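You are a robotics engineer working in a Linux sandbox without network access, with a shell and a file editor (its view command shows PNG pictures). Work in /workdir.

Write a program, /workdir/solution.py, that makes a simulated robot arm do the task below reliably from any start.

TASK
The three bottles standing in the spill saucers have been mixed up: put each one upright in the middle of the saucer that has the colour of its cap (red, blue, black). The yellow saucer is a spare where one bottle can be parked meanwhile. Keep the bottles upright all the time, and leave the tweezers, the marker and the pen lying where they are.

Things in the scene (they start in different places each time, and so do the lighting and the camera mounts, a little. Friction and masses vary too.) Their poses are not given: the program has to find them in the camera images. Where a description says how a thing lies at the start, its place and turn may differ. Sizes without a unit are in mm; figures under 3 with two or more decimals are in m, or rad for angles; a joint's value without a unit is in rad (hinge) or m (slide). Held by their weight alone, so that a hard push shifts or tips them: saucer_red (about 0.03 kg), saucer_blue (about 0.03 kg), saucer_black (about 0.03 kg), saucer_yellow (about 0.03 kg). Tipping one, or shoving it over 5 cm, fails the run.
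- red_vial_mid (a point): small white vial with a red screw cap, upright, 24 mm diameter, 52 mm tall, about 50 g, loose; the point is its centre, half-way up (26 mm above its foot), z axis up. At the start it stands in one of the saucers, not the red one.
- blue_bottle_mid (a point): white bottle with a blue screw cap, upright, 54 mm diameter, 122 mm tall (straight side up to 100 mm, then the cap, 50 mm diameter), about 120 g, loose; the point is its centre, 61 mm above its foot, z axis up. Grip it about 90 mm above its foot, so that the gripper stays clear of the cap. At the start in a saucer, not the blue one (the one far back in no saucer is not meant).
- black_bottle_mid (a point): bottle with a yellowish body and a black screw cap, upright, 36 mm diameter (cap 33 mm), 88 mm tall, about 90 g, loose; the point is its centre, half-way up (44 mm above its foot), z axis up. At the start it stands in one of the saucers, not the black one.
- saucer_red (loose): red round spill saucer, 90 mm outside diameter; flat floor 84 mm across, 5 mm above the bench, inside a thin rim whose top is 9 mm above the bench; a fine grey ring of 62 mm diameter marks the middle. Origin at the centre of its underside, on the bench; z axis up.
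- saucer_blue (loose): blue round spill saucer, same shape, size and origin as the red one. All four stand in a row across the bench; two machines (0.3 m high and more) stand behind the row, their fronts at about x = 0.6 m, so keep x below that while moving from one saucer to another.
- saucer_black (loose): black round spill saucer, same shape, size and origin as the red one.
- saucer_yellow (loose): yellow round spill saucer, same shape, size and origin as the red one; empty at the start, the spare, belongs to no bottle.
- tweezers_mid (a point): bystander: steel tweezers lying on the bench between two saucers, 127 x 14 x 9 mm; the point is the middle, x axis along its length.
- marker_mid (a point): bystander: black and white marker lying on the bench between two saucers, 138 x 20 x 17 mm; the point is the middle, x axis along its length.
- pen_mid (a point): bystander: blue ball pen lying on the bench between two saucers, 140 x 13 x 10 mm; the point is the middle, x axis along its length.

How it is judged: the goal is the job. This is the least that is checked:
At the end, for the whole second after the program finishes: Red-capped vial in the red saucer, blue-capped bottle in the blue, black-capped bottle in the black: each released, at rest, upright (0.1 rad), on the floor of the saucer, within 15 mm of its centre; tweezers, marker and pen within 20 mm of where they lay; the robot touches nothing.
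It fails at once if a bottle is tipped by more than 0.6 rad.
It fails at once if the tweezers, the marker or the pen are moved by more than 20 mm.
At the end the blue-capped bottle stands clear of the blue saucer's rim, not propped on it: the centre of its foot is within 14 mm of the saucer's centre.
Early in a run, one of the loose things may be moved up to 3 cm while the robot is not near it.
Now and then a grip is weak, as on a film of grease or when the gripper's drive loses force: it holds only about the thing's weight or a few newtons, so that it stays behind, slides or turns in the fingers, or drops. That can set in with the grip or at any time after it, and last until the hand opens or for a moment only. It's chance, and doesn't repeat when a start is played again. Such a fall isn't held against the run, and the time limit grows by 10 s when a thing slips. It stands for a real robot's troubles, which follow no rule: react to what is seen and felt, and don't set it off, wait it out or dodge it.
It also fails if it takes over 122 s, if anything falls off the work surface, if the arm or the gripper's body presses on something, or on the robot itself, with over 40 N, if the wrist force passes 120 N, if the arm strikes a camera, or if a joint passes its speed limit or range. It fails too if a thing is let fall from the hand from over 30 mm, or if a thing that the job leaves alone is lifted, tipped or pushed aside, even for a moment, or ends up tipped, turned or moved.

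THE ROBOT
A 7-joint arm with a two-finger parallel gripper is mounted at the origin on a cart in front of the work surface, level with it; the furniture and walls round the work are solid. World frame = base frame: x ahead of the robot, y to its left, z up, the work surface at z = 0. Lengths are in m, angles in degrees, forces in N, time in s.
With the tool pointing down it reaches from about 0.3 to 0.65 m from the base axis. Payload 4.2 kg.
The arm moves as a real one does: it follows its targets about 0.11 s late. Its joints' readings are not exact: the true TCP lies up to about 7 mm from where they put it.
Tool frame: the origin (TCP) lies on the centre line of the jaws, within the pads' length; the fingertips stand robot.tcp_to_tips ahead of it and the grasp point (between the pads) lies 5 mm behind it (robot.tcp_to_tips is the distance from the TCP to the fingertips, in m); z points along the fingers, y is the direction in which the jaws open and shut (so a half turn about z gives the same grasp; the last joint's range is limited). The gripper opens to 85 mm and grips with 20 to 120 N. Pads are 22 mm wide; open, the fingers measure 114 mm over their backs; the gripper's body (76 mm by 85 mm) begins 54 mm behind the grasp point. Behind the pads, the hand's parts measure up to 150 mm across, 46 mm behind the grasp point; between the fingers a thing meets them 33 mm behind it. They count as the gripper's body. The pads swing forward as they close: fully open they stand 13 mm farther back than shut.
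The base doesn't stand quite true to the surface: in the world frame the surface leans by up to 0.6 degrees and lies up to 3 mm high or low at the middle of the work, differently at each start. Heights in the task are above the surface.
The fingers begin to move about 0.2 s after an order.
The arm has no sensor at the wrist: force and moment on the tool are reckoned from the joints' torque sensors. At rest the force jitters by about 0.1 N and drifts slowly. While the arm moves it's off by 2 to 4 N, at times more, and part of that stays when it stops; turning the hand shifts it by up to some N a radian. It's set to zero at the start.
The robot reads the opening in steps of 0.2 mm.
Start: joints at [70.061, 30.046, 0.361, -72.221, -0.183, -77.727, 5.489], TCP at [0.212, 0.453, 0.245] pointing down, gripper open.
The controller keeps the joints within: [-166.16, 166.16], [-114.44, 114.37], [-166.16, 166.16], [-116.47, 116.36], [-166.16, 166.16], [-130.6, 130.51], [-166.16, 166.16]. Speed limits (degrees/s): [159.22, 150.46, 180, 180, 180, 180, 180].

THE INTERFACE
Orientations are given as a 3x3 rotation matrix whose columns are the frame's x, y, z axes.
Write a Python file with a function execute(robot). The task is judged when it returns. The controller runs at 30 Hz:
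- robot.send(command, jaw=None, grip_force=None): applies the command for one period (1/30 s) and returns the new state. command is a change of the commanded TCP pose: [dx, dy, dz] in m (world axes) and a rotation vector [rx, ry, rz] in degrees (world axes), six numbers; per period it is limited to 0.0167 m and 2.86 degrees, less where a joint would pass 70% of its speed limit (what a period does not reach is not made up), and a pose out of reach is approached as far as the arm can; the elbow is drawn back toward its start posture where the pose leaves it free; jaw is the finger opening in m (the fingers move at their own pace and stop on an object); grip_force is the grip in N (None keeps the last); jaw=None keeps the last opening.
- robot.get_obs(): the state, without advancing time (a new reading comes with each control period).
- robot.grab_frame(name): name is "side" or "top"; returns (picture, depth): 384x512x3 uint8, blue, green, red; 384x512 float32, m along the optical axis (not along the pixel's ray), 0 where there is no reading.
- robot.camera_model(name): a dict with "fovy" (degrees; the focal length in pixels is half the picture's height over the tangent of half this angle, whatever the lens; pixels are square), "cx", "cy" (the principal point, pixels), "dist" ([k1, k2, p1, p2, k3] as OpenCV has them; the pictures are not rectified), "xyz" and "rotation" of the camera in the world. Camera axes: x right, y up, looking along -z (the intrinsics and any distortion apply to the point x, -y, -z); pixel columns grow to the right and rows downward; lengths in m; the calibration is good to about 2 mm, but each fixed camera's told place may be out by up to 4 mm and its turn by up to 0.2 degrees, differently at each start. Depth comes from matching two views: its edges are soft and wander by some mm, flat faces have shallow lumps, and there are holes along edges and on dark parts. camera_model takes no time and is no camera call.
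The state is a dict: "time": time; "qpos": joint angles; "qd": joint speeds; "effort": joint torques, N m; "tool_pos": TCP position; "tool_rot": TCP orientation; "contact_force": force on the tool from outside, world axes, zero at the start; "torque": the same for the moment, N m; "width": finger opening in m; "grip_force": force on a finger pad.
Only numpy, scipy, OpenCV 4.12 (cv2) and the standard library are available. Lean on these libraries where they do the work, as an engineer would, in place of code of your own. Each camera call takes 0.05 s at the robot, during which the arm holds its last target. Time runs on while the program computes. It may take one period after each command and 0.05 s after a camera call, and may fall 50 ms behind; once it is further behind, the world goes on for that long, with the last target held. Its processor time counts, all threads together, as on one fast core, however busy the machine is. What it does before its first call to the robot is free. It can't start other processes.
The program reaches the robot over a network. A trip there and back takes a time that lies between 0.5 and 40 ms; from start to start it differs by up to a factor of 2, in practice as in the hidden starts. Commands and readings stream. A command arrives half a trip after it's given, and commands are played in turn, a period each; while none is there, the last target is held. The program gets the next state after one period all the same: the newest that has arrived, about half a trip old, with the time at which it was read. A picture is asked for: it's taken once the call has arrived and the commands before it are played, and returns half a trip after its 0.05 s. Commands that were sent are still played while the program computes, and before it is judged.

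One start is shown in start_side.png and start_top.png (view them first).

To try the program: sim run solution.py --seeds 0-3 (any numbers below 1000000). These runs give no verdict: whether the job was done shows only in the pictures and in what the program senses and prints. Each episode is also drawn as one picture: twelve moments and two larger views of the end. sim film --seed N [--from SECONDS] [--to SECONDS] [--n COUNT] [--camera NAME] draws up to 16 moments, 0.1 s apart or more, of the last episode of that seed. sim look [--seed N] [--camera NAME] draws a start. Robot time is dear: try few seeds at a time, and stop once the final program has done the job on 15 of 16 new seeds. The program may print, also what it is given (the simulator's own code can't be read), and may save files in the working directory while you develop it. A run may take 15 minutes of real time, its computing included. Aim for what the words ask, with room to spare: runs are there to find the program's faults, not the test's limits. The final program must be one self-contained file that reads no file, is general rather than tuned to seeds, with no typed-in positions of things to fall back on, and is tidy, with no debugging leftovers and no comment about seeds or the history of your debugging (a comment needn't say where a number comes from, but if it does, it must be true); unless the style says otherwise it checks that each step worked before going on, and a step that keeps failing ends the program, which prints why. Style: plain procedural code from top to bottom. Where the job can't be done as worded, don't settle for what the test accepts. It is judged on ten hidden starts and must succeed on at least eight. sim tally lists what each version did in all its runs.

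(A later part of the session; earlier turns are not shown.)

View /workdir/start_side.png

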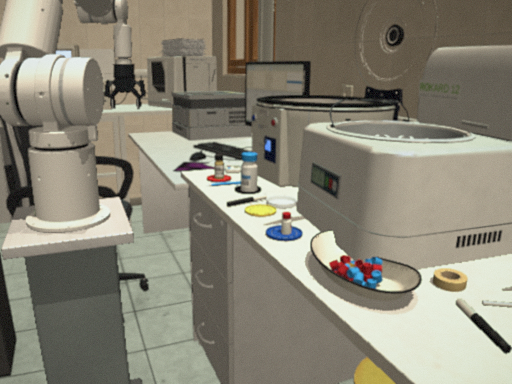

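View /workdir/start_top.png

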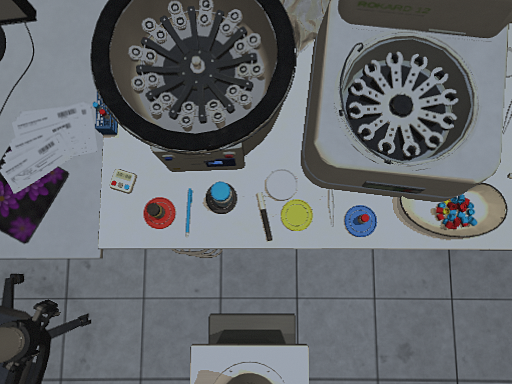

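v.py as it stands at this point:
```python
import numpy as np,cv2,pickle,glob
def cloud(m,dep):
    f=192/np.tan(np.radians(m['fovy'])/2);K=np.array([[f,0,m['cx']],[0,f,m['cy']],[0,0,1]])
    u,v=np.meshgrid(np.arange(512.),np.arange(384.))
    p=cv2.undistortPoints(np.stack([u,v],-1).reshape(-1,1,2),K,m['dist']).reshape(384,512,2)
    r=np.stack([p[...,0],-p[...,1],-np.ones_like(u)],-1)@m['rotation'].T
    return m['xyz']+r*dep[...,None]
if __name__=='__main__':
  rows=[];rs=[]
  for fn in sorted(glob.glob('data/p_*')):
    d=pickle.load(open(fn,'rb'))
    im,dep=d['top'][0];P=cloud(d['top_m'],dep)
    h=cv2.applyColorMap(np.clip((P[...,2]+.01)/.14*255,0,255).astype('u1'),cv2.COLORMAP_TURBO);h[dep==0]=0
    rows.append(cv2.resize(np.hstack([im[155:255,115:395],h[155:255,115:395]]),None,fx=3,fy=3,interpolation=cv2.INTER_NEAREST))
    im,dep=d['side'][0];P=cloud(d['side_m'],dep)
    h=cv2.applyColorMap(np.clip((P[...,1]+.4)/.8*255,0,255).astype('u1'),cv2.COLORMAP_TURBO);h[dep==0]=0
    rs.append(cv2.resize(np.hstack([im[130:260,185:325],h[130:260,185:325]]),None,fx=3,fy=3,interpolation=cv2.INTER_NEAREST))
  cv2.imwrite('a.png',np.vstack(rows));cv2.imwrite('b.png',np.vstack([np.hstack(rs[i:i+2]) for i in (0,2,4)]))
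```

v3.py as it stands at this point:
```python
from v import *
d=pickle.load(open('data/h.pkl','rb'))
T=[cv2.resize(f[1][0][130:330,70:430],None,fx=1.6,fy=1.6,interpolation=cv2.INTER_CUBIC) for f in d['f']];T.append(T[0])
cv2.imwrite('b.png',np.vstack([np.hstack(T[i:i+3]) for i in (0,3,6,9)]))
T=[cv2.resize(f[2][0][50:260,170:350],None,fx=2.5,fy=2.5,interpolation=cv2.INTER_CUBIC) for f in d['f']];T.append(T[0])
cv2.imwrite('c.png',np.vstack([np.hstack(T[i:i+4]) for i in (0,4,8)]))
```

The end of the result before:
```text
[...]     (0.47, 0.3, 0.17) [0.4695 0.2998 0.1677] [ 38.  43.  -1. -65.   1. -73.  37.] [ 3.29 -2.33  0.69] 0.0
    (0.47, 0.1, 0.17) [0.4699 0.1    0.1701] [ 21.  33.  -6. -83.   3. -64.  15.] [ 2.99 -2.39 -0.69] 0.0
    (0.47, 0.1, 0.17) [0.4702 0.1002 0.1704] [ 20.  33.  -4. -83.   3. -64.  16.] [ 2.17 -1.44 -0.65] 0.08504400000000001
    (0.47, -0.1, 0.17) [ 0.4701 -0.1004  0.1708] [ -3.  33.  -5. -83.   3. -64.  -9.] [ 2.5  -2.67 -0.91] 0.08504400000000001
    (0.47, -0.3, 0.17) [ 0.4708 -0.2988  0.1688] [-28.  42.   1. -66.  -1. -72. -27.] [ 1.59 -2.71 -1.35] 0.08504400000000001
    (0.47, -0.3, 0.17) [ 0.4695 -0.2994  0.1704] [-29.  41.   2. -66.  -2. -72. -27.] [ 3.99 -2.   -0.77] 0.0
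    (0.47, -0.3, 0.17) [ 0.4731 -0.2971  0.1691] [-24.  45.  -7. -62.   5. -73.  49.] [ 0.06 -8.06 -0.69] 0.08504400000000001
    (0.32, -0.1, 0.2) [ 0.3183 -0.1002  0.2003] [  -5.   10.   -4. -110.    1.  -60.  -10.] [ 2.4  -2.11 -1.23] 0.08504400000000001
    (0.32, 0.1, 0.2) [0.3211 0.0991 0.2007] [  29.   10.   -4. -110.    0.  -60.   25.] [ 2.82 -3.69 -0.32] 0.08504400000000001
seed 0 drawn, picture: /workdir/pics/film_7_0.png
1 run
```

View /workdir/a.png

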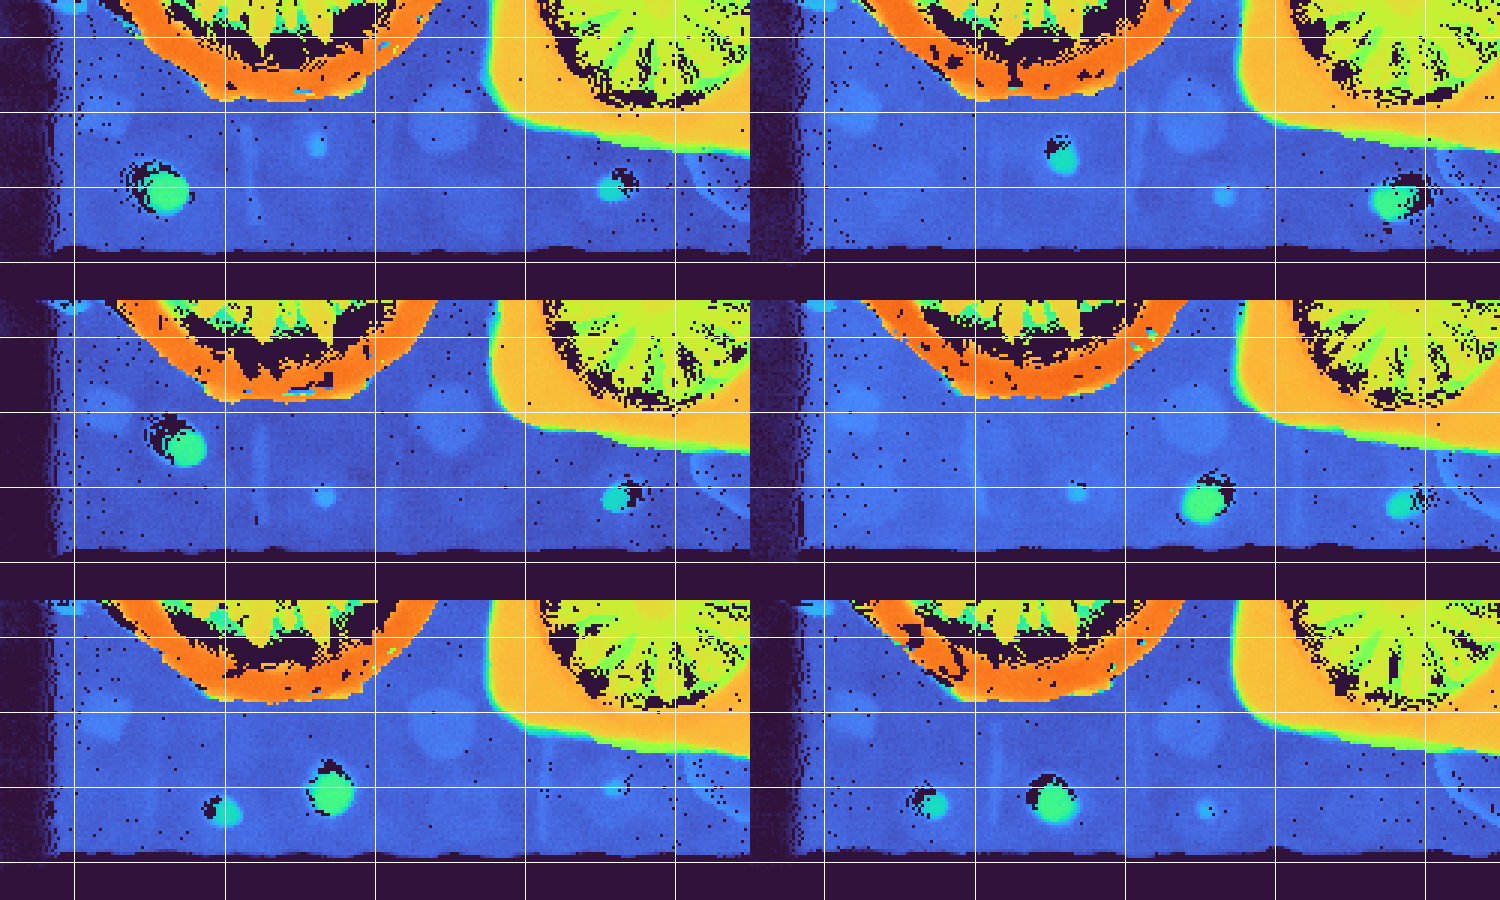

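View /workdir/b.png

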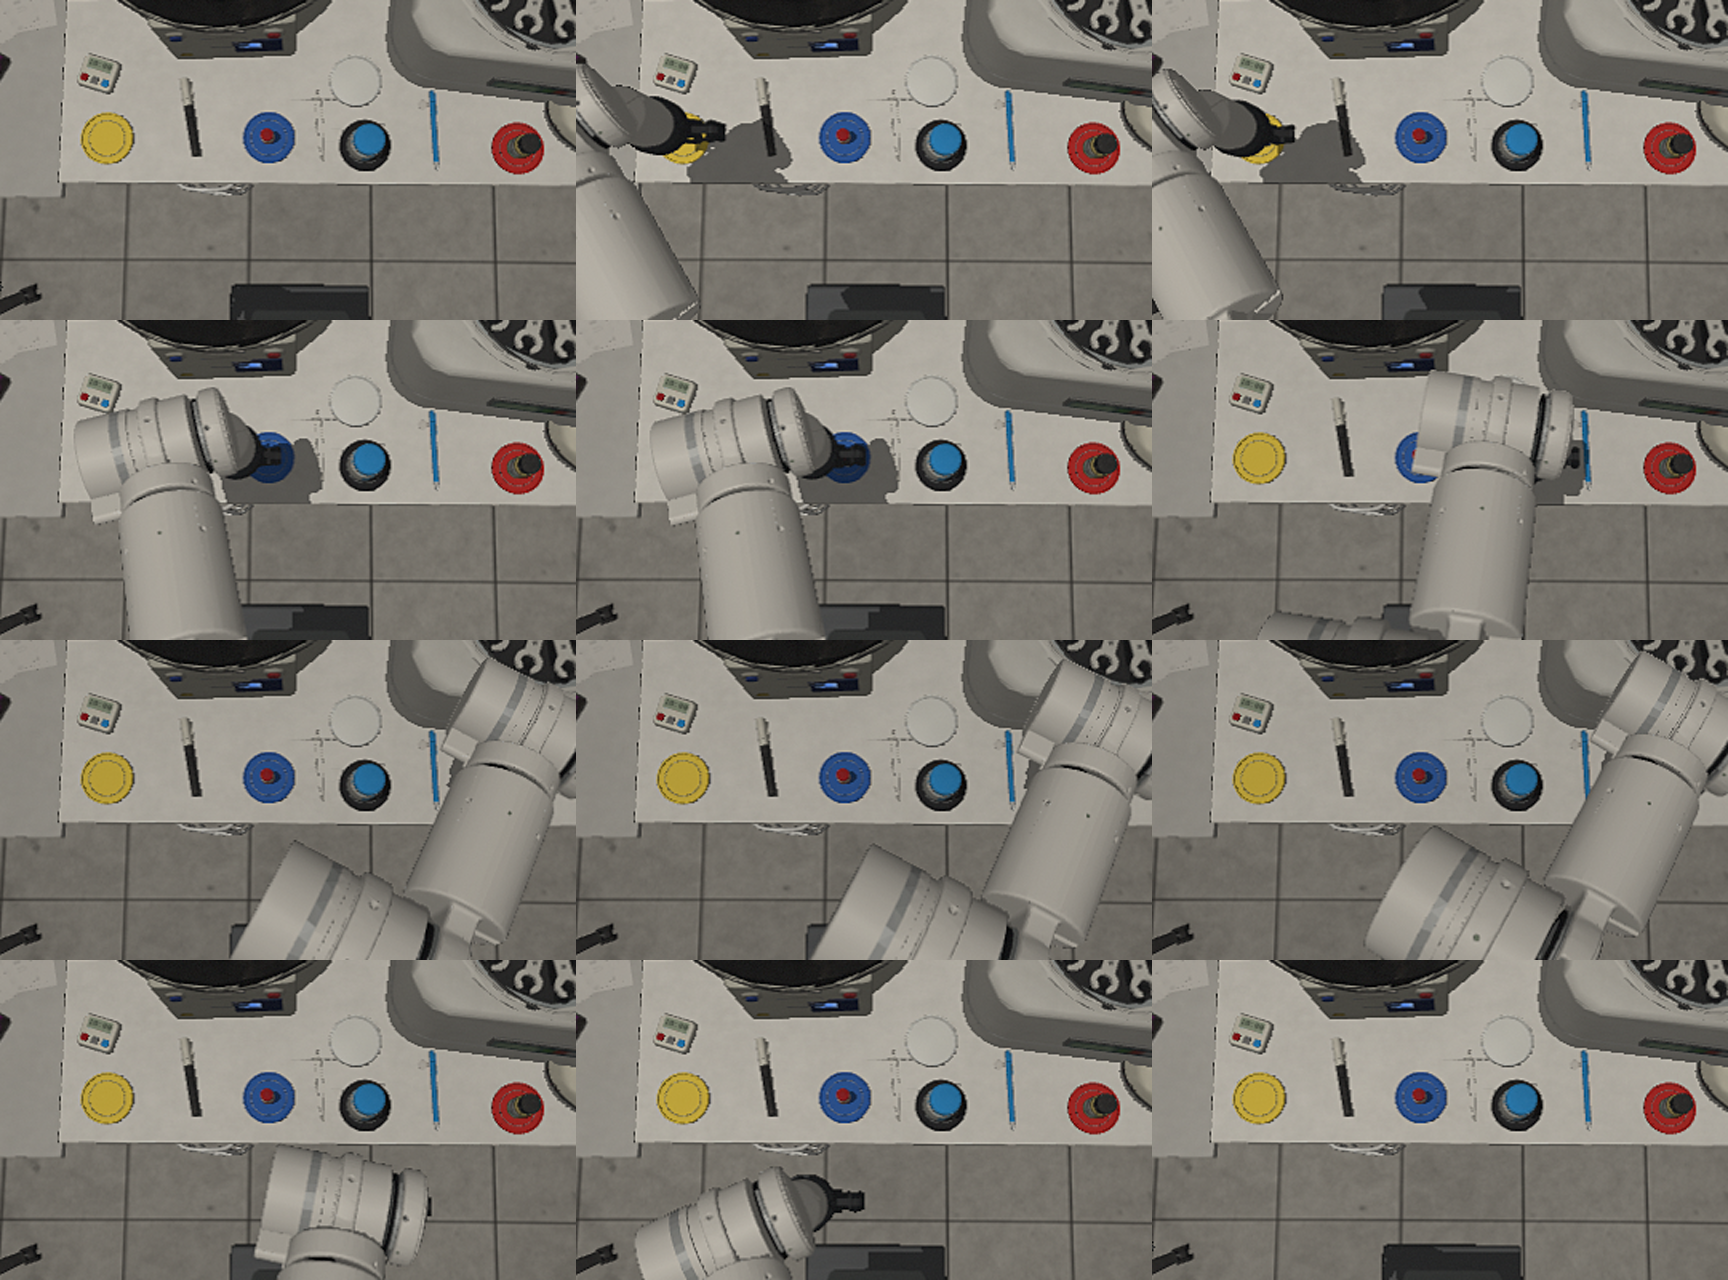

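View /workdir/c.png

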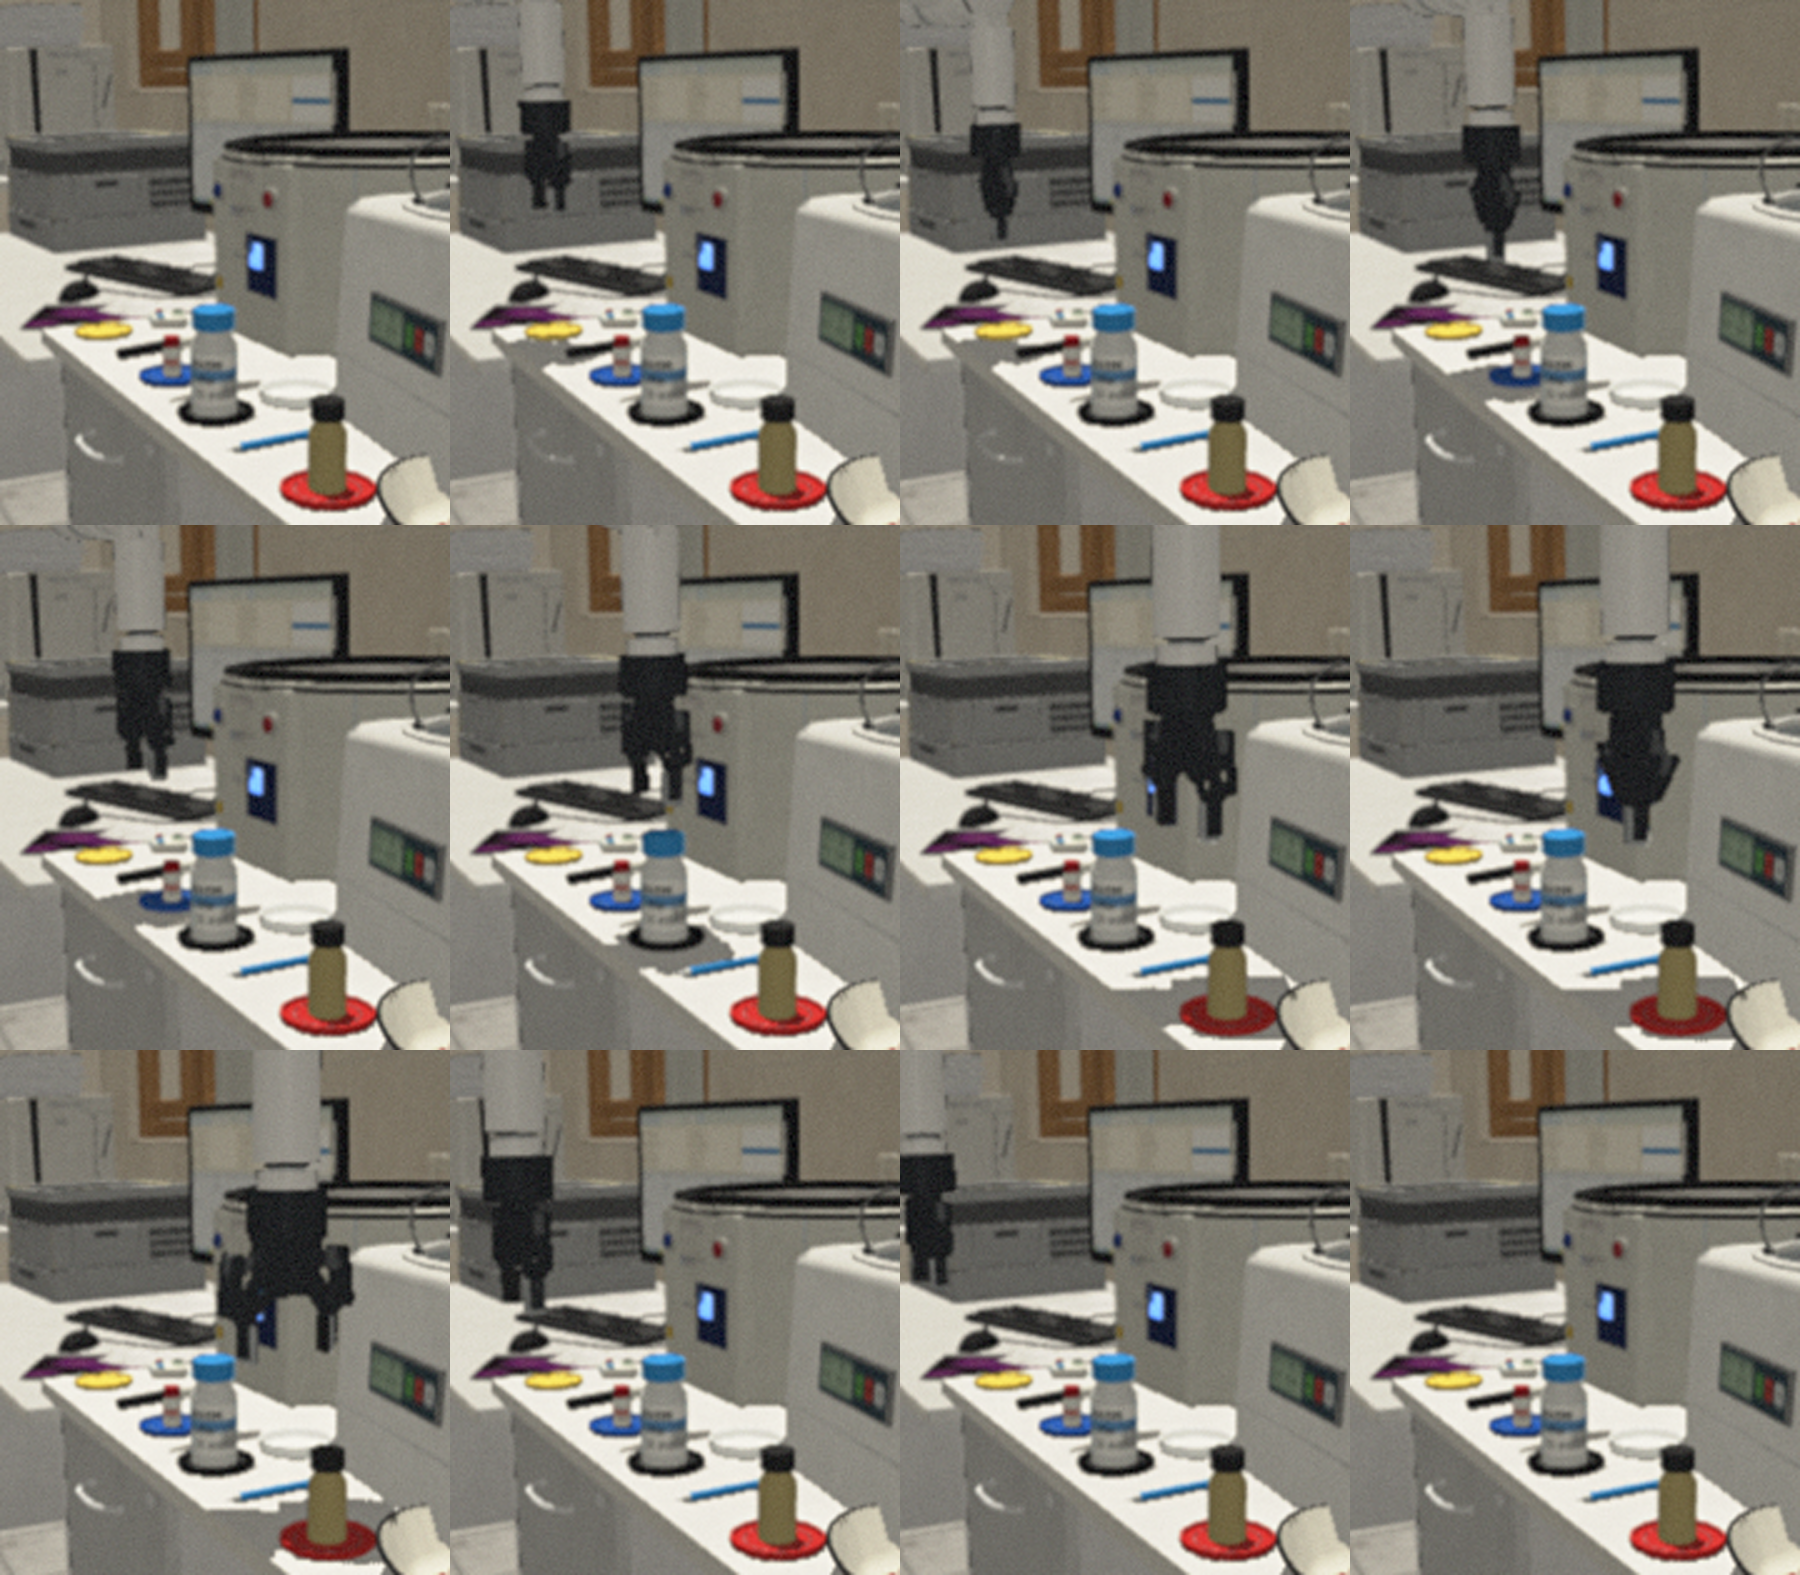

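```bash
cd /workdir; cat > probe2.py <<'E'
import numpy as np, pickle
from scipy.spatial.transform import Rotation as Ro
def execute(robot):
    o=robot.get_obs();p=o['tool_pos'].copy();R=o['tool_rot'].copy()
    d={c+'_m':robot.camera_model(c) for c in ('top','side')};d['f']=[]
    def snap(): d['f'].append((robot.get_obs(),robot.grab_frame('top'),robot.grab_frame('side')))
    snap()
    for q,e,jaw,T in [((.47,.3,.17),(-15,0,0),0,2),((.5,.26,.17),(0,-25,0),0,1.5),((.5,.26,.17),(0,-25,0),.04,.5),((.5,.26,.17),(0,-25,0),.085,.5),((.55,0,.17),(0,-25,0),0,1.5),((.5,-.26,.17),(0,-25,0),0,1.5),((.5,-.26,.17),(0,-25,0),0.085,.7),((.5,-.26,.17),(0,-18,0),0.085,.7),((.5,.33,.17),(0,0,0),0,2),((.495,.345,.04),(0,0,0),0,1.5)]:
        G=Ro.from_euler('xyz',e,degrees=True).as_matrix()@np.diag([1,-1,-1.])
        dl=np.r_[np.array(q)-p,Ro.from_matrix(G@R.T).as_rotvec(degrees=True)]
        t=np.linspace(0,1,int(T*30)+1);s=t**3*(10-15*t+6*t*t)
        for ds in np.diff(s): robot.send(dl*ds,jaw)
        for _ in range(12): o=robot.send(np.zeros(6))
        p=np.array(q);R=G;snap();print(q,o['tool_pos'].round(4),o['qpos'].round(0),o['contact_force'].round(2),o['width'],Ro.from_matrix(G@o['tool_rot'].T).as_rotvec(degrees=True).round(2))
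    f0=o['contact_force'][2]
    for i in range(70):
        o=robot.send([0,0,-.0005,0,0,0]);p[2]-=.0005;print(round(o['time'],3),round(p[2],4),o['tool_pos'].round(4),o['contact_force'].round(2))
        if o['contact_force'][2]>f0+8:break
    for i in range(8):
        o=robot.send([0,0,0,0,0,0]);print(o['tool_pos'].round(4),o['contact_force'].round(2))
    snap()
    pickle.dump(d,open('/workdir/data/h2.pkl','wb'))
E
sim run probe2.py --seeds 0
cat > v3.py <<'E'
from v import *
d=pickle.load(open('data/h2.pkl','rb'));m=d['top_m']
def proj(P):
    q=(P-m['xyz'])@m['rotation']*[1,-1,-1];f=192/np.tan(np.radians(m['fovy'])/2);q=q[:2]/q[2];return q*(1+m['dist'][0]*q@q)*f+[m['cx'],m['cy']]
T=[]
for o,t,s in d['f'][1:]+d['f'][1:2]:
    c=proj(o['tool_pos']+.014*o['tool_rot'][:,2]);im=cv2.resize(cv2.getRectSubPix(t[0],(70,70),tuple(c.round()+.5)),None,fx=6,fy=6,interpolation=0);cv2.circle(im,tuple(((c-c.round()-.5)*6+210).astype(int)),2,(0,255,0),-1);T.append(im)
cv2.imwrite('b.png',np.vstack([np.hstack(T[i:i+4]) for i in (0,4,8)]))
E
python3 v3.py
```

View /workdir/b.png

```text
seed 0: ran (20.5 s)
  peaks (forces smoothed over 0.04 s; joint_speed as a share of its limit): {'wrist_N': 54.34, 'joint_speed': 0.46}
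  printed:
    (0.47, 0.3, 0.17) [0.4708 0.3012 0.169 ] [ 46.  54.  -4. -49.  -8. -88.  44.] [ 2.47 -3.27 -1.44] 0.0 [ 0.02  0.08 -0.06]
    (0.5, 0.26, 0.17) [0.5003 0.2605 0.1711] [ 56.  36. -21. -94.  -8. -33.  47.] [ 1.95 -3.23  0.75] 0.0 [-0.08  0.08  0.01]
    (0.5, 0.26, 0.17) [0.5    0.2601 0.171 ] [ 56.  36. -21. -94.  -8. -33.  47.] [ 1.38 -3.13  0.44] 0.039900000000000005 [-0.04  0.08  0.01]
    (0.5, 0.26, 0.17) [0.4999 0.2599 0.17  ] [ 56.  36. -21. -94.  -8. -33.  47.] [ 2.51 -2.45  0.73] 0.08504400000000001 [0.05 0.02 0.02]
    (0.55, 0, 0.17) [0.5509 0.0012 0.1711] [  13.   26.   -8. -102.    3.  -27.    4.] [ 2.38 -3.74  0.2 ] 0.0 [-0.14  0.19 -0.06]
    (0.5, -0.26, 0.17) [ 0.5011 -0.259   0.1706] [-33.  27.   3. -94.  19. -38. -43.] [ 2.31 -1.92  1.81] 0.0 [-0.11  0.16 -0.07]
    (0.5, -0.26, 0.17) [ 0.5002 -0.2597  0.1704] [-32.  28.   1. -94.  20. -38. -44.] [ 1.59 -2.73 -0.24] 0.08504400000000001 [-0.    0.06  0.  ]
    (0.5, -0.26, 0.17) [ 0.5002 -0.2586  0.1692] [-27.  31.  -1. -86.  12. -47. -35.] [ 3.82 -2.78  1.2 ] 0.08504400000000001 [-0.08 -0.05 -0.09]
    (0.5, 0.33, 0.17) [0.4999 0.315  0.1713] [ 34.  46.   6. -57.  -5. -77.  39.] [ 3.11 -4.62 -0.49] 0.0 [-0.    0.15 -0.05]
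    (0.495, 0.345, 0.04) [0.495  0.3298 0.0403] [ 36.  55.   5. -65.  -5. -60.  41.] [ 1.5  -3.72 -1.61] 0.0 [-0.02  0.04  0.02]
    17.75 0.0395 [0.4952 0.3296 0.0404] [ 1.16 -3.45 -1.54]
    17.783 0.039 [0.4951 0.3296 0.0403] [ 1.24 -3.42 -1.31]
    17.817 0.0385 [0.4951 0.3295 0.0403] [ 1.12 -3.2  -1.29]
    17.85 0.038 [0.4952 0.3296 0.0403] [ 1.23 -2.73 -1.67]
    17.883 0.0375 [0.4955 0.3299 0.0402] [ 1.97 -3.1  -1.67]
    17.917 0.037 [0.4956 0.33   0.04  ] [ 2.48 -2.81 -0.87]
    17.95 0.0365 [0.4957 0.3301 0.0397] [ 2.83 -3.06  0.16]
    17.983 0.036 [0.4956 0.3301 0.0392] [ 2.71 -3.49  0.8 ]
    18.017 0.0355 [0.4955 0.33   0.0385] [ 3.54 -2.88  0.7 ]
    18.05 0.035 [0.4954 0.33   0.0378] [ 3.64 -2.24  1.1 ]
    18.083 0.0345 [0.4953 0.3301 0.0371] [ 3.25 -1.93  0.87]
    18.117 0.034 [0.4952 0.3299 0.0363] [ 3.39 -2.3   0.03]
    18.15 0.0335 [0.4951 0.3299 0.0356] [ 3.25 -2.41 -0.08]
    18.183 0.033 [0.495  0.3299 0.035 ] [ 2.09 -2.1  -1.01]
    18.217 0.0325 [0.4951 0.3297 0.0344] [ 1.68 -3.4  -0.51]
    18.25 0.032 [0.4952 0.3296 0.0339] [ 1.68 -3.16 -0.16]
    18.283 0.0315 [0.4952 0.3296 0.0334] [ 3.27 -3.15 -0.49]
    18.317 0.031 [0.4952 0.3297 0.0329] [ 2.76 -4.29 -0.18]
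    18.35 0.0305 [0.4952 0.3297 0.0324] [ 2.49 -4.03 -0.43]
    18.383 0.03 [0.4952 0.3297 0.032 ] [ 2.87 -3.26  0.76]
    18.417 0.0295 [0.4951 0.3297 0.0315] [ 2.32 -3.73  0.65]
    18.45 0.029 [0.4952 0.3298 0.031 ] [ 2.66 -3.41  1.37]
    18.483 0.0285 [0.4951 0.3298 0.0305] [ 3.38 -3.13  1.11]
    18.517 0.028 [0.4951 0.3298 0.03  ] [ 2.94 -3.3   1.44]
    18.55 0.0275 [0.4951 0.3298 0.0295] [ 2.72 -2.44  1.26]
    18.583 0.027 [0.4951 0.3299 0.029 ] [ 3.14 -2.87  0.9 ]
    18.617 0.0265 [0.4951 0.3299 0.0285] [ 1.85 -2.65 -0.18]
    18.65 0.026 [0.495  0.3299 0.028 ] [ 2.15 -1.98  0.21]
    18.683 0.0255 [0.495  0.33   0.0275] [ 1.6  -1.79  0.48]
    18.717 0.025 [0.495  0.3299 0.0269] [ 1.12 -2.65 -0.12]
    18.75 0.0245 [0.4951 0.3298 0.0265] [ 1.62 -2.65 -0.6 ]
    18.783 0.024 [0.4952 0.3295 0.0259] [ 2.61 -1.73  0.11]
    18.817 0.0235 [0.4953 0.3295 0.0256] [-3.05 -0.93 23.35]
    [0.4953 0.3294 0.0255] [-6.8   1.59 47.11]
    [0.4953 0.3294 0.0255] [-6.84  1.88 49.11]
    [0.4953 0.3294 0.0255] [-6.79  1.79 49.24]
    [0.4953 0.3294 0.0255] [-10.63  -0.69  52.  ]
    [0.4954 0.3295 0.0255] [-11.09  -1.02  52.19]
    [0.4954 0.3295 0.0255] [-11.1   -1.11  52.23]
    [0.4954 0.3294 0.0255] [-10.93  -1.1   52.22]
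    [0.4954 0.3295 0.0255] [-11.09  -1.03  52.24]
seed 0 drawn, picture: /workdir/pics/film_8_0.png
1 run
```

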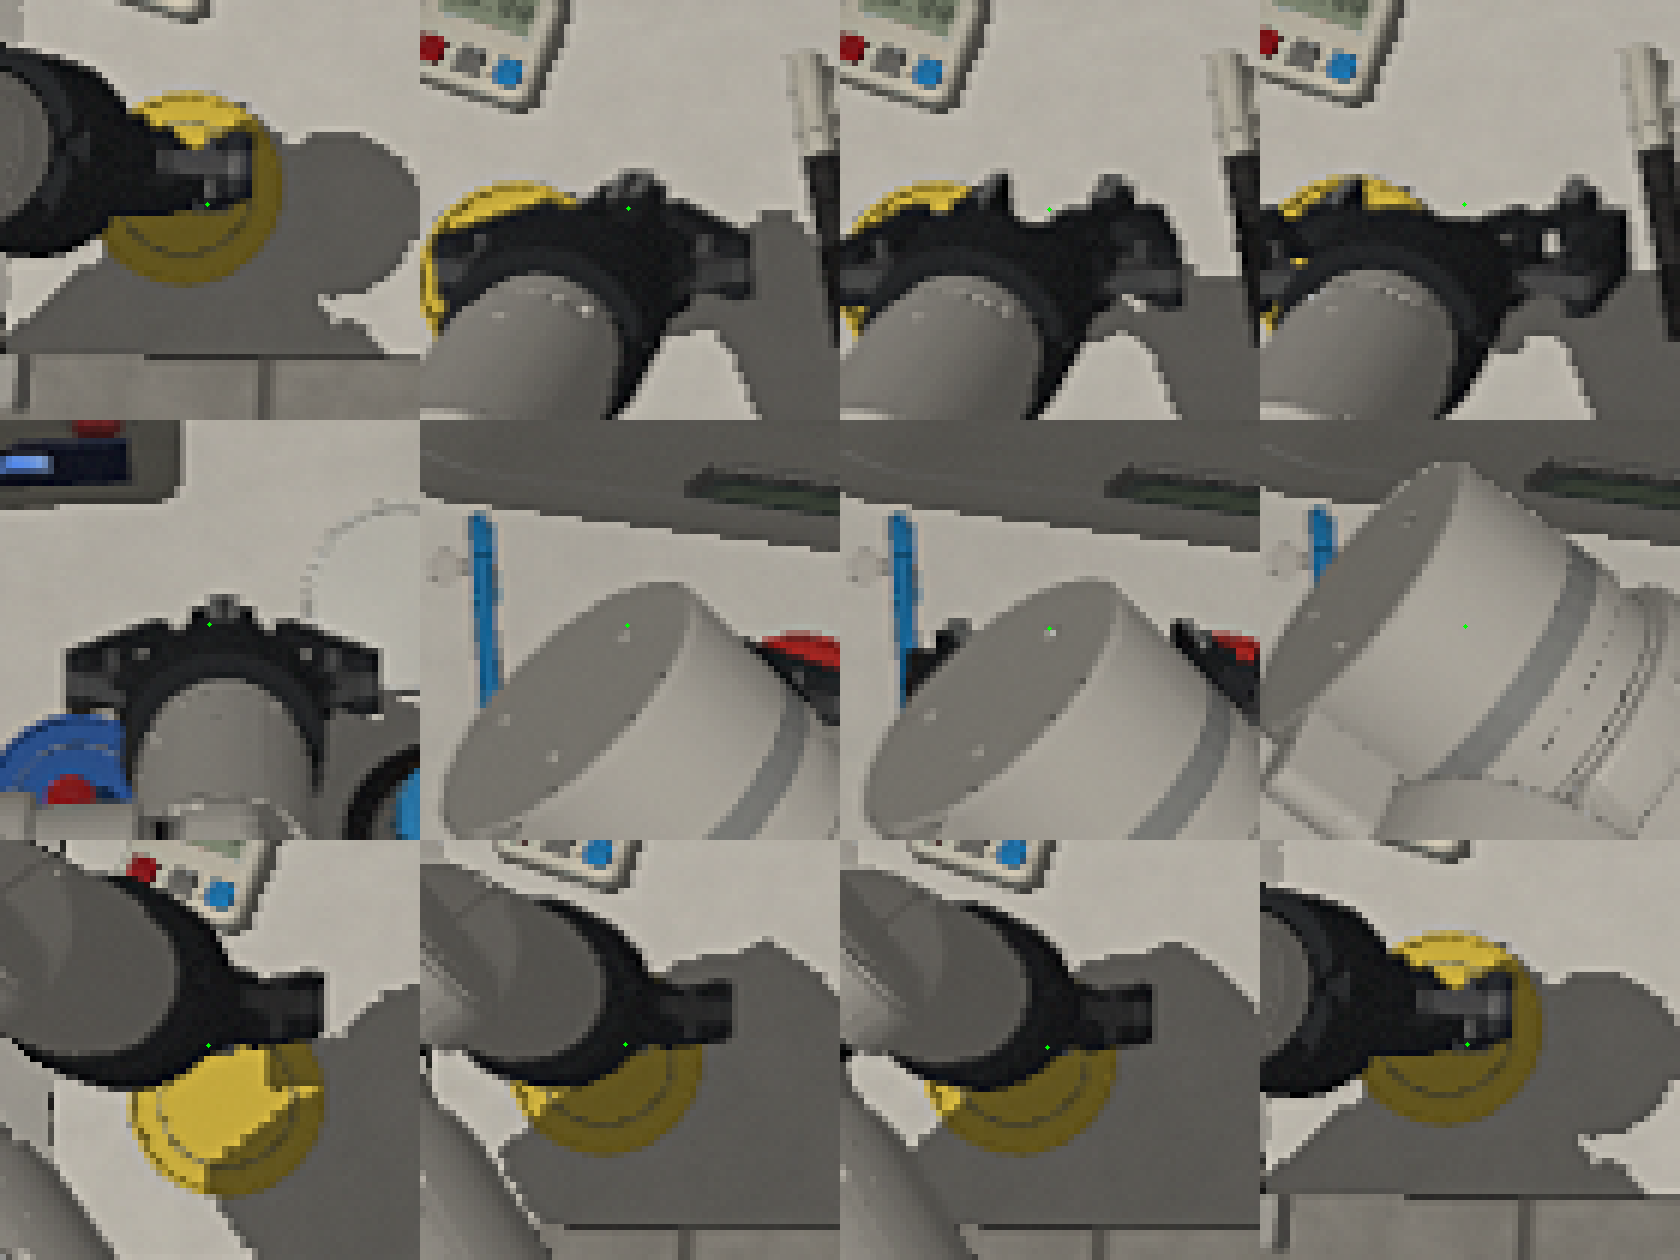

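```bash
cd /workdir; cat > solution.py <<'E'
"""Sort three bottles into the saucers that have the colours of their caps.

Positions of things are kept as the top camera sees them. The arm's offset from that frame is
measured first, by showing the fingertips to the camera and touching the spare saucer's floor.
Then the program looks, moves one bottle, and looks again, until all three stand where they belong.
"""
import cv2
import numpy as np
from scipy.spatial.transform import Rotation

# Sizes in m; "grip" is the height of the grasp point above the bottle's foot.
BOTTLES = {
    "red": {"diameter": 0.024, "cap": 0.022, "height": 0.052, "grip": 0.033},
    "blue": {"diameter": 0.054, "cap": 0.050, "height": 0.122, "grip": 0.093},
    "black": {"diameter": 0.036, "cap": 0.033, "height": 0.088, "grip": 0.062},
}
SPARE = "yellow"
SAUCER_RADIUS = 0.045
SAUCER_FLOOR = 0.005
BYSTANDER_HEIGHT = 0.017
CENTRED = 0.006                 # a bottle farther than this from its saucer's middle is set again

# The strip between the robot and the machines, as a map with square cells.
CELL = 0.002
STRIP = np.stack(np.meshgrid(np.arange(0.34, 0.67, CELL), np.arange(-0.48, 0.48, CELL), indexing="ij"), -1)

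RATE = 30
TIME_LIMIT = 122.0
DOWN = Rotation.from_euler("x", 180, degrees=True)      # fingers down, jaws opening along the row
GRASP_TO_TCP = 0.005
TRAVEL_Z = 0.175                # TCP height at which the empty hand clears every bottle
GRIP_FORCE = 50.0


# ---------------------------------------------------------------- seeing

def focal_length(camera):
    return 192 / np.tan(np.radians(camera["fovy"]) / 2)


def pixel_rays(camera):
    """World direction of every pixel, scaled to unit depth."""
    f = focal_length(camera)
    matrix = np.array([[f, 0, camera["cx"]], [0, f, camera["cy"]], [0, 0, 1]])
    pixels = np.stack(np.meshgrid(np.arange(512.0), np.arange(384.0)), -1)
    ideal = cv2.undistortPoints(pixels.reshape(-1, 1, 2), matrix, camera["dist"]).reshape(384, 512, 2)
    return np.dstack([ideal[..., 0], -ideal[..., 1], -np.ones((384, 512))]) @ camera["rotation"].T


def sample(camera, image, xy, z):
    """The image's values at a two-dimensional array of world points."""
    points = np.dstack([xy, np.broadcast_to(z, xy.shape[:2])])
    local = (points - camera["xyz"]) @ camera["rotation"]
    u, v = -local[..., 0] / local[..., 2], local[..., 1] / local[..., 2]
    k1, k2, p1, p2, k3 = camera["dist"]
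    r2 = u * u + v * v
    radial = 1 + r2 * (k1 + r2 * (k2 + r2 * k3))
    f = focal_length(camera)
    column = camera["cx"] + f * (u * radial + 2 * p1 * u * v + p2 * (r2 + 2 * u * u))
    row = camera["cy"] + f * (v * radial + 2 * p2 * u * v + p1 * (r2 + 2 * v * v))
    return cv2.remap(image, np.float32(column), np.float32(row), cv2.INTER_LINEAR)


def patch(half_x, half_y, step):
    """Offsets of a grid that is symmetric about zero."""
    nx, ny = round(half_x / step), round(half_y / step)
    return step * np.stack(np.mgrid[-nx:nx + 1, -ny:ny + 1], -1)


def photograph(robot, camera, count=3):
    """Mean picture and mean world point per pixel (NaN where there is no depth)."""
    pictures, depths = zip(*(robot.grab_frame("top") for _ in range(count)))
    readings = np.count_nonzero(depths, axis=0)
    depth = np.sum(depths, axis=0) / np.where(readings, readings, np.nan)
    points = camera["xyz"] + camera["rays"] * depth[..., None]
    return np.mean(pictures, axis=0, dtype=np.float32), np.float32(points)


def survey(camera, picture, points):
    """What stays put: the bench's level, its slope along the row, its colour, and the machines."""
    x, y, z = np.moveaxis(points, -1, 0)
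    inside = np.all((points[..., :2] > STRIP[0, 0]) & (points[..., :2] < STRIP[-1, -1]), axis=-1)
    bench = inside & (np.abs(z) < 0.02)
    for tolerance in (0.008, 0.005, 0.004):
        line = np.polyfit(y[bench], z[bench], 1)
        bench = inside & (np.abs(z - np.polyval(line, y)) < tolerance)
    return {"camera": camera, "bench": line, "white": np.median(picture[bench], axis=0),
            "machines": points[inside & (z > 0.16)][:, :2]}


def bench_z(scene, xy):
    return np.polyval(scene["bench"], xy[..., 1])


def colour_mask(image, colour):
    """Where an image, divided by the bench's colour, shows the named colour."""
    b, g, r = np.moveaxis(image, -1, 0)
    if colour == "red":
        return (r > 1.8 * g) & (r > 1.8 * b) & (r > 0.25)
    if colour == "blue":
        return (b > 1.7 * r) & (b > 0.3)
    if colour == "yellow":
        return (g > 1.7 * b) & (r > 1.7 * b) & (g > 0.6 * r) & (g > 0.4)
    if colour == "black":
        return (image.max(-1) < 0.42) & (np.ptp(image, axis=-1) < 0.12)
    return image.min(-1) > 0.75


def ring_share(mask, inner, outer):
    """For each cell of the strip, the share of a ring round it that lies in the mask."""
    distance = np.linalg.norm(patch(outer, outer, CELL), axis=-1)
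    ring = np.float32((distance >= inner) & (distance <= outer))
    return cv2.filter2D(np.float32(mask), -1, ring / ring.sum(), borderType=cv2.BORDER_CONSTANT)


def best_cell(grid, score):
    return grid[np.unravel_index(np.argmax(score), score.shape)]


def fit_circle(camera, image, guess, z, radius):
    """Centre, near the guess, of the outline of an evenly coloured level disc."""
    angles = np.linspace(0, 2 * np.pi, 48, endpoint=False)
    spokes = np.stack([np.cos(angles), np.sin(angles)], -1)[None]
    own = np.median(sample(camera, image, guess + max(radius - 0.008, 0.003) * spokes, z)[0], axis=0)
    centres = guess + patch(0.006, 0.006, 0.0005).reshape(-1, 1, 2)
    inner, outer = (np.linalg.norm(sample(camera, image, centres + r * spokes, z) - own, axis=-1)
                    for r in (radius - 0.002, radius + 0.002))
    contrast = (outer - inner) / (np.percentile(outer, 75, axis=0) + 0.15)
    return centres[np.argmax(contrast.sum(axis=1)), 0]


def find_saucers(scene, image):
    flat = sample(scene["camera"], image, STRIP, bench_z(scene, STRIP) + SAUCER_FLOOR)
    on_bench = ring_share(colour_mask(flat, "white"), 0.049, 0.058)
    saucers = {}
    for colour in (*BOTTLES, SPARE):
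        score = ring_share(colour_mask(flat, colour), 0.033, 0.043) * np.minimum(2 * on_bench, 1)
        if score.max() > 0.45:
            guess = best_cell(STRIP, score + 0.3 * on_bench)
            z = bench_z(scene, guess) + SAUCER_FLOOR
            saucers[colour] = fit_circle(scene["camera"], image, guess, z, SAUCER_RADIUS)
    return saucers


def find_bottles(scene, image, points):
    """Upright bottles: a disc of the cap's colour at the cap's height, with nothing as high round it."""
    layers = np.dstack([image, points[..., 2]])
    bottles = {}
    for colour, size in BOTTLES.items():
        top, radius = SAUCER_FLOOR + size["height"], size["cap"] / 2
        flat = sample(scene["camera"], layers, STRIP, bench_z(scene, STRIP) + top)
        above_cap = flat[..., 3] - bench_z(scene, STRIP) - top
        level = (np.abs(above_cap) < 0.018) + 0.4 * np.isnan(above_cap)
        score = ring_share(colour_mask(flat[..., :3], colour) * level, 0, radius)
        score -= ring_share(above_cap > -0.025, radius + 0.012, radius + 0.022)
        if score.max() > 0.42:
            guess = best_cell(STRIP, score)
            bottles[colour] = fit_circle(scene["camera"], image, guess, bench_z(scene, guess) + top - 0.004, radius)
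    return bottles
E
cat > t1.py <<'E'
import pickle,glob,time,sys
from solution import *
class Fake:
    def __init__(s,fr): s.fr=fr;s.i=0
    def grab_frame(s,n): s.i+=1;return s.fr[(s.i-1)%len(s.fr)]
def tile(cam,pic,c,z,r):
    t=sample(cam,pic,c-patch(.055,.055,.0005),z).astype('u1');cv2.circle(t,(110,110),int(r*2000),(0,255,0),1);return t
if __name__=='__main__':
  rows=[]
  for fn in sorted(glob.glob('data/p_*')):
    d=pickle.load(open(fn,'rb'));cam=d['top_m'];cam['rays']=pixel_rays(cam);r=Fake(d['top'])
    for k in range(2):
        t=time.process_time();pic,P=photograph(r,cam,2);sc=survey(cam,pic,P);t1=time.process_time()
        S=find_saucers(sc,pic/sc['white']);B=find_bottles(sc,pic/sc['white'],P)
        print({k:(v*1e3).round(1).tolist() for k,v in S.items()},{k:(v*1e3).round(1).tolist() for k,v in B.items()},round(t1-t,2),round(time.process_time()-t1,2))
    print([np.linalg.norm(sc['machines']-v,axis=1).min().round(3) for v in S.values()],sc['bench'])
    rows.append(np.hstack([tile(cam,pic,v,bench_z(sc,v)+.005,.045) for v in S.values()]+[tile(cam,pic,v,bench_z(sc,v)+.001+BOTTLES[k]['height'],BOTTLES[k]['cap']/2) for k,v in B.items()]))
  cv2.imwrite('a.png',np.vstack(rows))
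E
OPENBLAS_NUM_THREADS=1 python3 t1.py
```

View /workdir/a.png

```text
{'red': [493.0, -317.0], 'blue': [556.5, 72.5], 'black': [497.5, 284.5], 'yellow': [473.5, -139.5]} {'red': [554.5, 78.0], 'blue': [493.5, 278.5], 'black': [497.0, -315.5]} 0.02 0.09
{'red': [493.0, -317.0], 'blue': [556.5, 72.5], 'black': [497.5, 284.5], 'yellow': [473.5, -139.5]} {'red': [554.5, 78.0], 'blue': [493.5, 278.5], 'black': [497.0, -315.5]} 0.01 0.09
[np.float64(0.067), np.float64(0.064), np.float64(0.142), np.float64(0.13)] [ 0.00661625 -0.00313903]
{'red': [534.0, 81.0], 'blue': [488.0, -136.0], 'black': [479.0, -350.5], 'yellow': [491.5, 292.5]} {'red': [488.0, -132.0], 'blue': [481.5, -356.5], 'black': [537.0, 82.5]} 0.01 0.09
{'red': [534.0, 81.0], 'blue': [488.0, -136.0], 'black': [479.0, -350.0], 'yellow': [491.5, 292.5]} {'red': [488.5, -132.0], 'blue': [481.5, -356.5], 'black': [536.5, 82.5]} 0.01 0.09
[np.float64(0.09), np.float64(0.121), np.float64(0.085), np.float64(0.153)] [0.00767466 0.00041134]
{'red': [488.0, -322.5], 'blue': [485.0, 71.5], 'black': [555.0, 250.5], 'yellow': [491.0, -152.0]} {'red': [485.5, 68.0], 'blue': [551.5, 253.0], 'black': [486.0, -322.0]} 0.01 0.09
{'red': [488.0, -322.5], 'blue': [485.0, 71.5], 'black': [555.0, 250.5], 'yellow': [491.0, -152.5]} {'red': [485.5, 68.0], 'blue': [551.5, 253.0], 'black': [485.5, -322.5]} 0.01 0.09
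[np.float64(0.075), np.float64(0.132), np.float64(0.076), np.float64(0.11)] [-0.00043222 -0.00547514]
{'red': [475.5, -371.0], 'blue': [492.5, 61.0], 'black': [479.0, -106.5], 'yellow': [490.5, 344.0]} {'red': [493.5, 63.0], 'blue': [480.0, -104.0], 'black': [478.0, -370.0]} 0.01 0.09
{'red': [475.5, -371.0], 'blue': [492.5, 61.0], 'black': [479.0, -106.5], 'yellow': [490.5, 344.0]} {'red': [493.5, 63.0], 'blue': [480.0, -103.5], 'black': [477.5, -371.0]} 0.01 0.1
[np.float64(0.083), np.float64(0.131), np.float64(0.144), np.float64(0.184)] [0.00487356 0.00507078]
{'red': [462.0, 196.0], 'blue': [491.0, -316.0], 'black': [496.0, 61.0], 'yellow': [470.5, -116.5]} {'red': [495.5, -318.0], 'blue': [493.0, 58.5], 'black': [467.5, 198.0]} 0.01 0.09
{'red': [462.0, 196.0], 'blue': [491.5, -316.0], 'black': [496.0, 61.0], 'yellow': [470.5, -116.5]} {'red': [495.5, -318.0], 'blue': [493.0, 58.5], 'black': [467.0, 198.5]} 0.01 0.09
[np.float64(0.154), np.float64(0.066), np.float64(0.124), np.float64(0.141)] [-0.00304501  0.00138822]
{'red': [471.0, 257.0], 'blue': [475.5, -104.5], 'black': [479.5, 89.0], 'yellow': [472.5, -315.0]} {'red': [471.0, -106.0], 'blue': [478.0, 93.0], 'black': [473.5, 251.5]} 0.01 0.09
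{'red': [471.0, 257.0], 'blue': [475.5, -104.5], 'black': [479.5, 89.0], 'yellow': [472.5, -315.0]} {'red': [470.5, -106.0], 'blue': [478.5, 93.0], 'black': [473.0, 250.0]} 0.01 0.09
[np.float64(0.155), np.float64(0.139), np.float64(0.138), np.float64(0.089)] [-0.00052224 -0.00090939]
```

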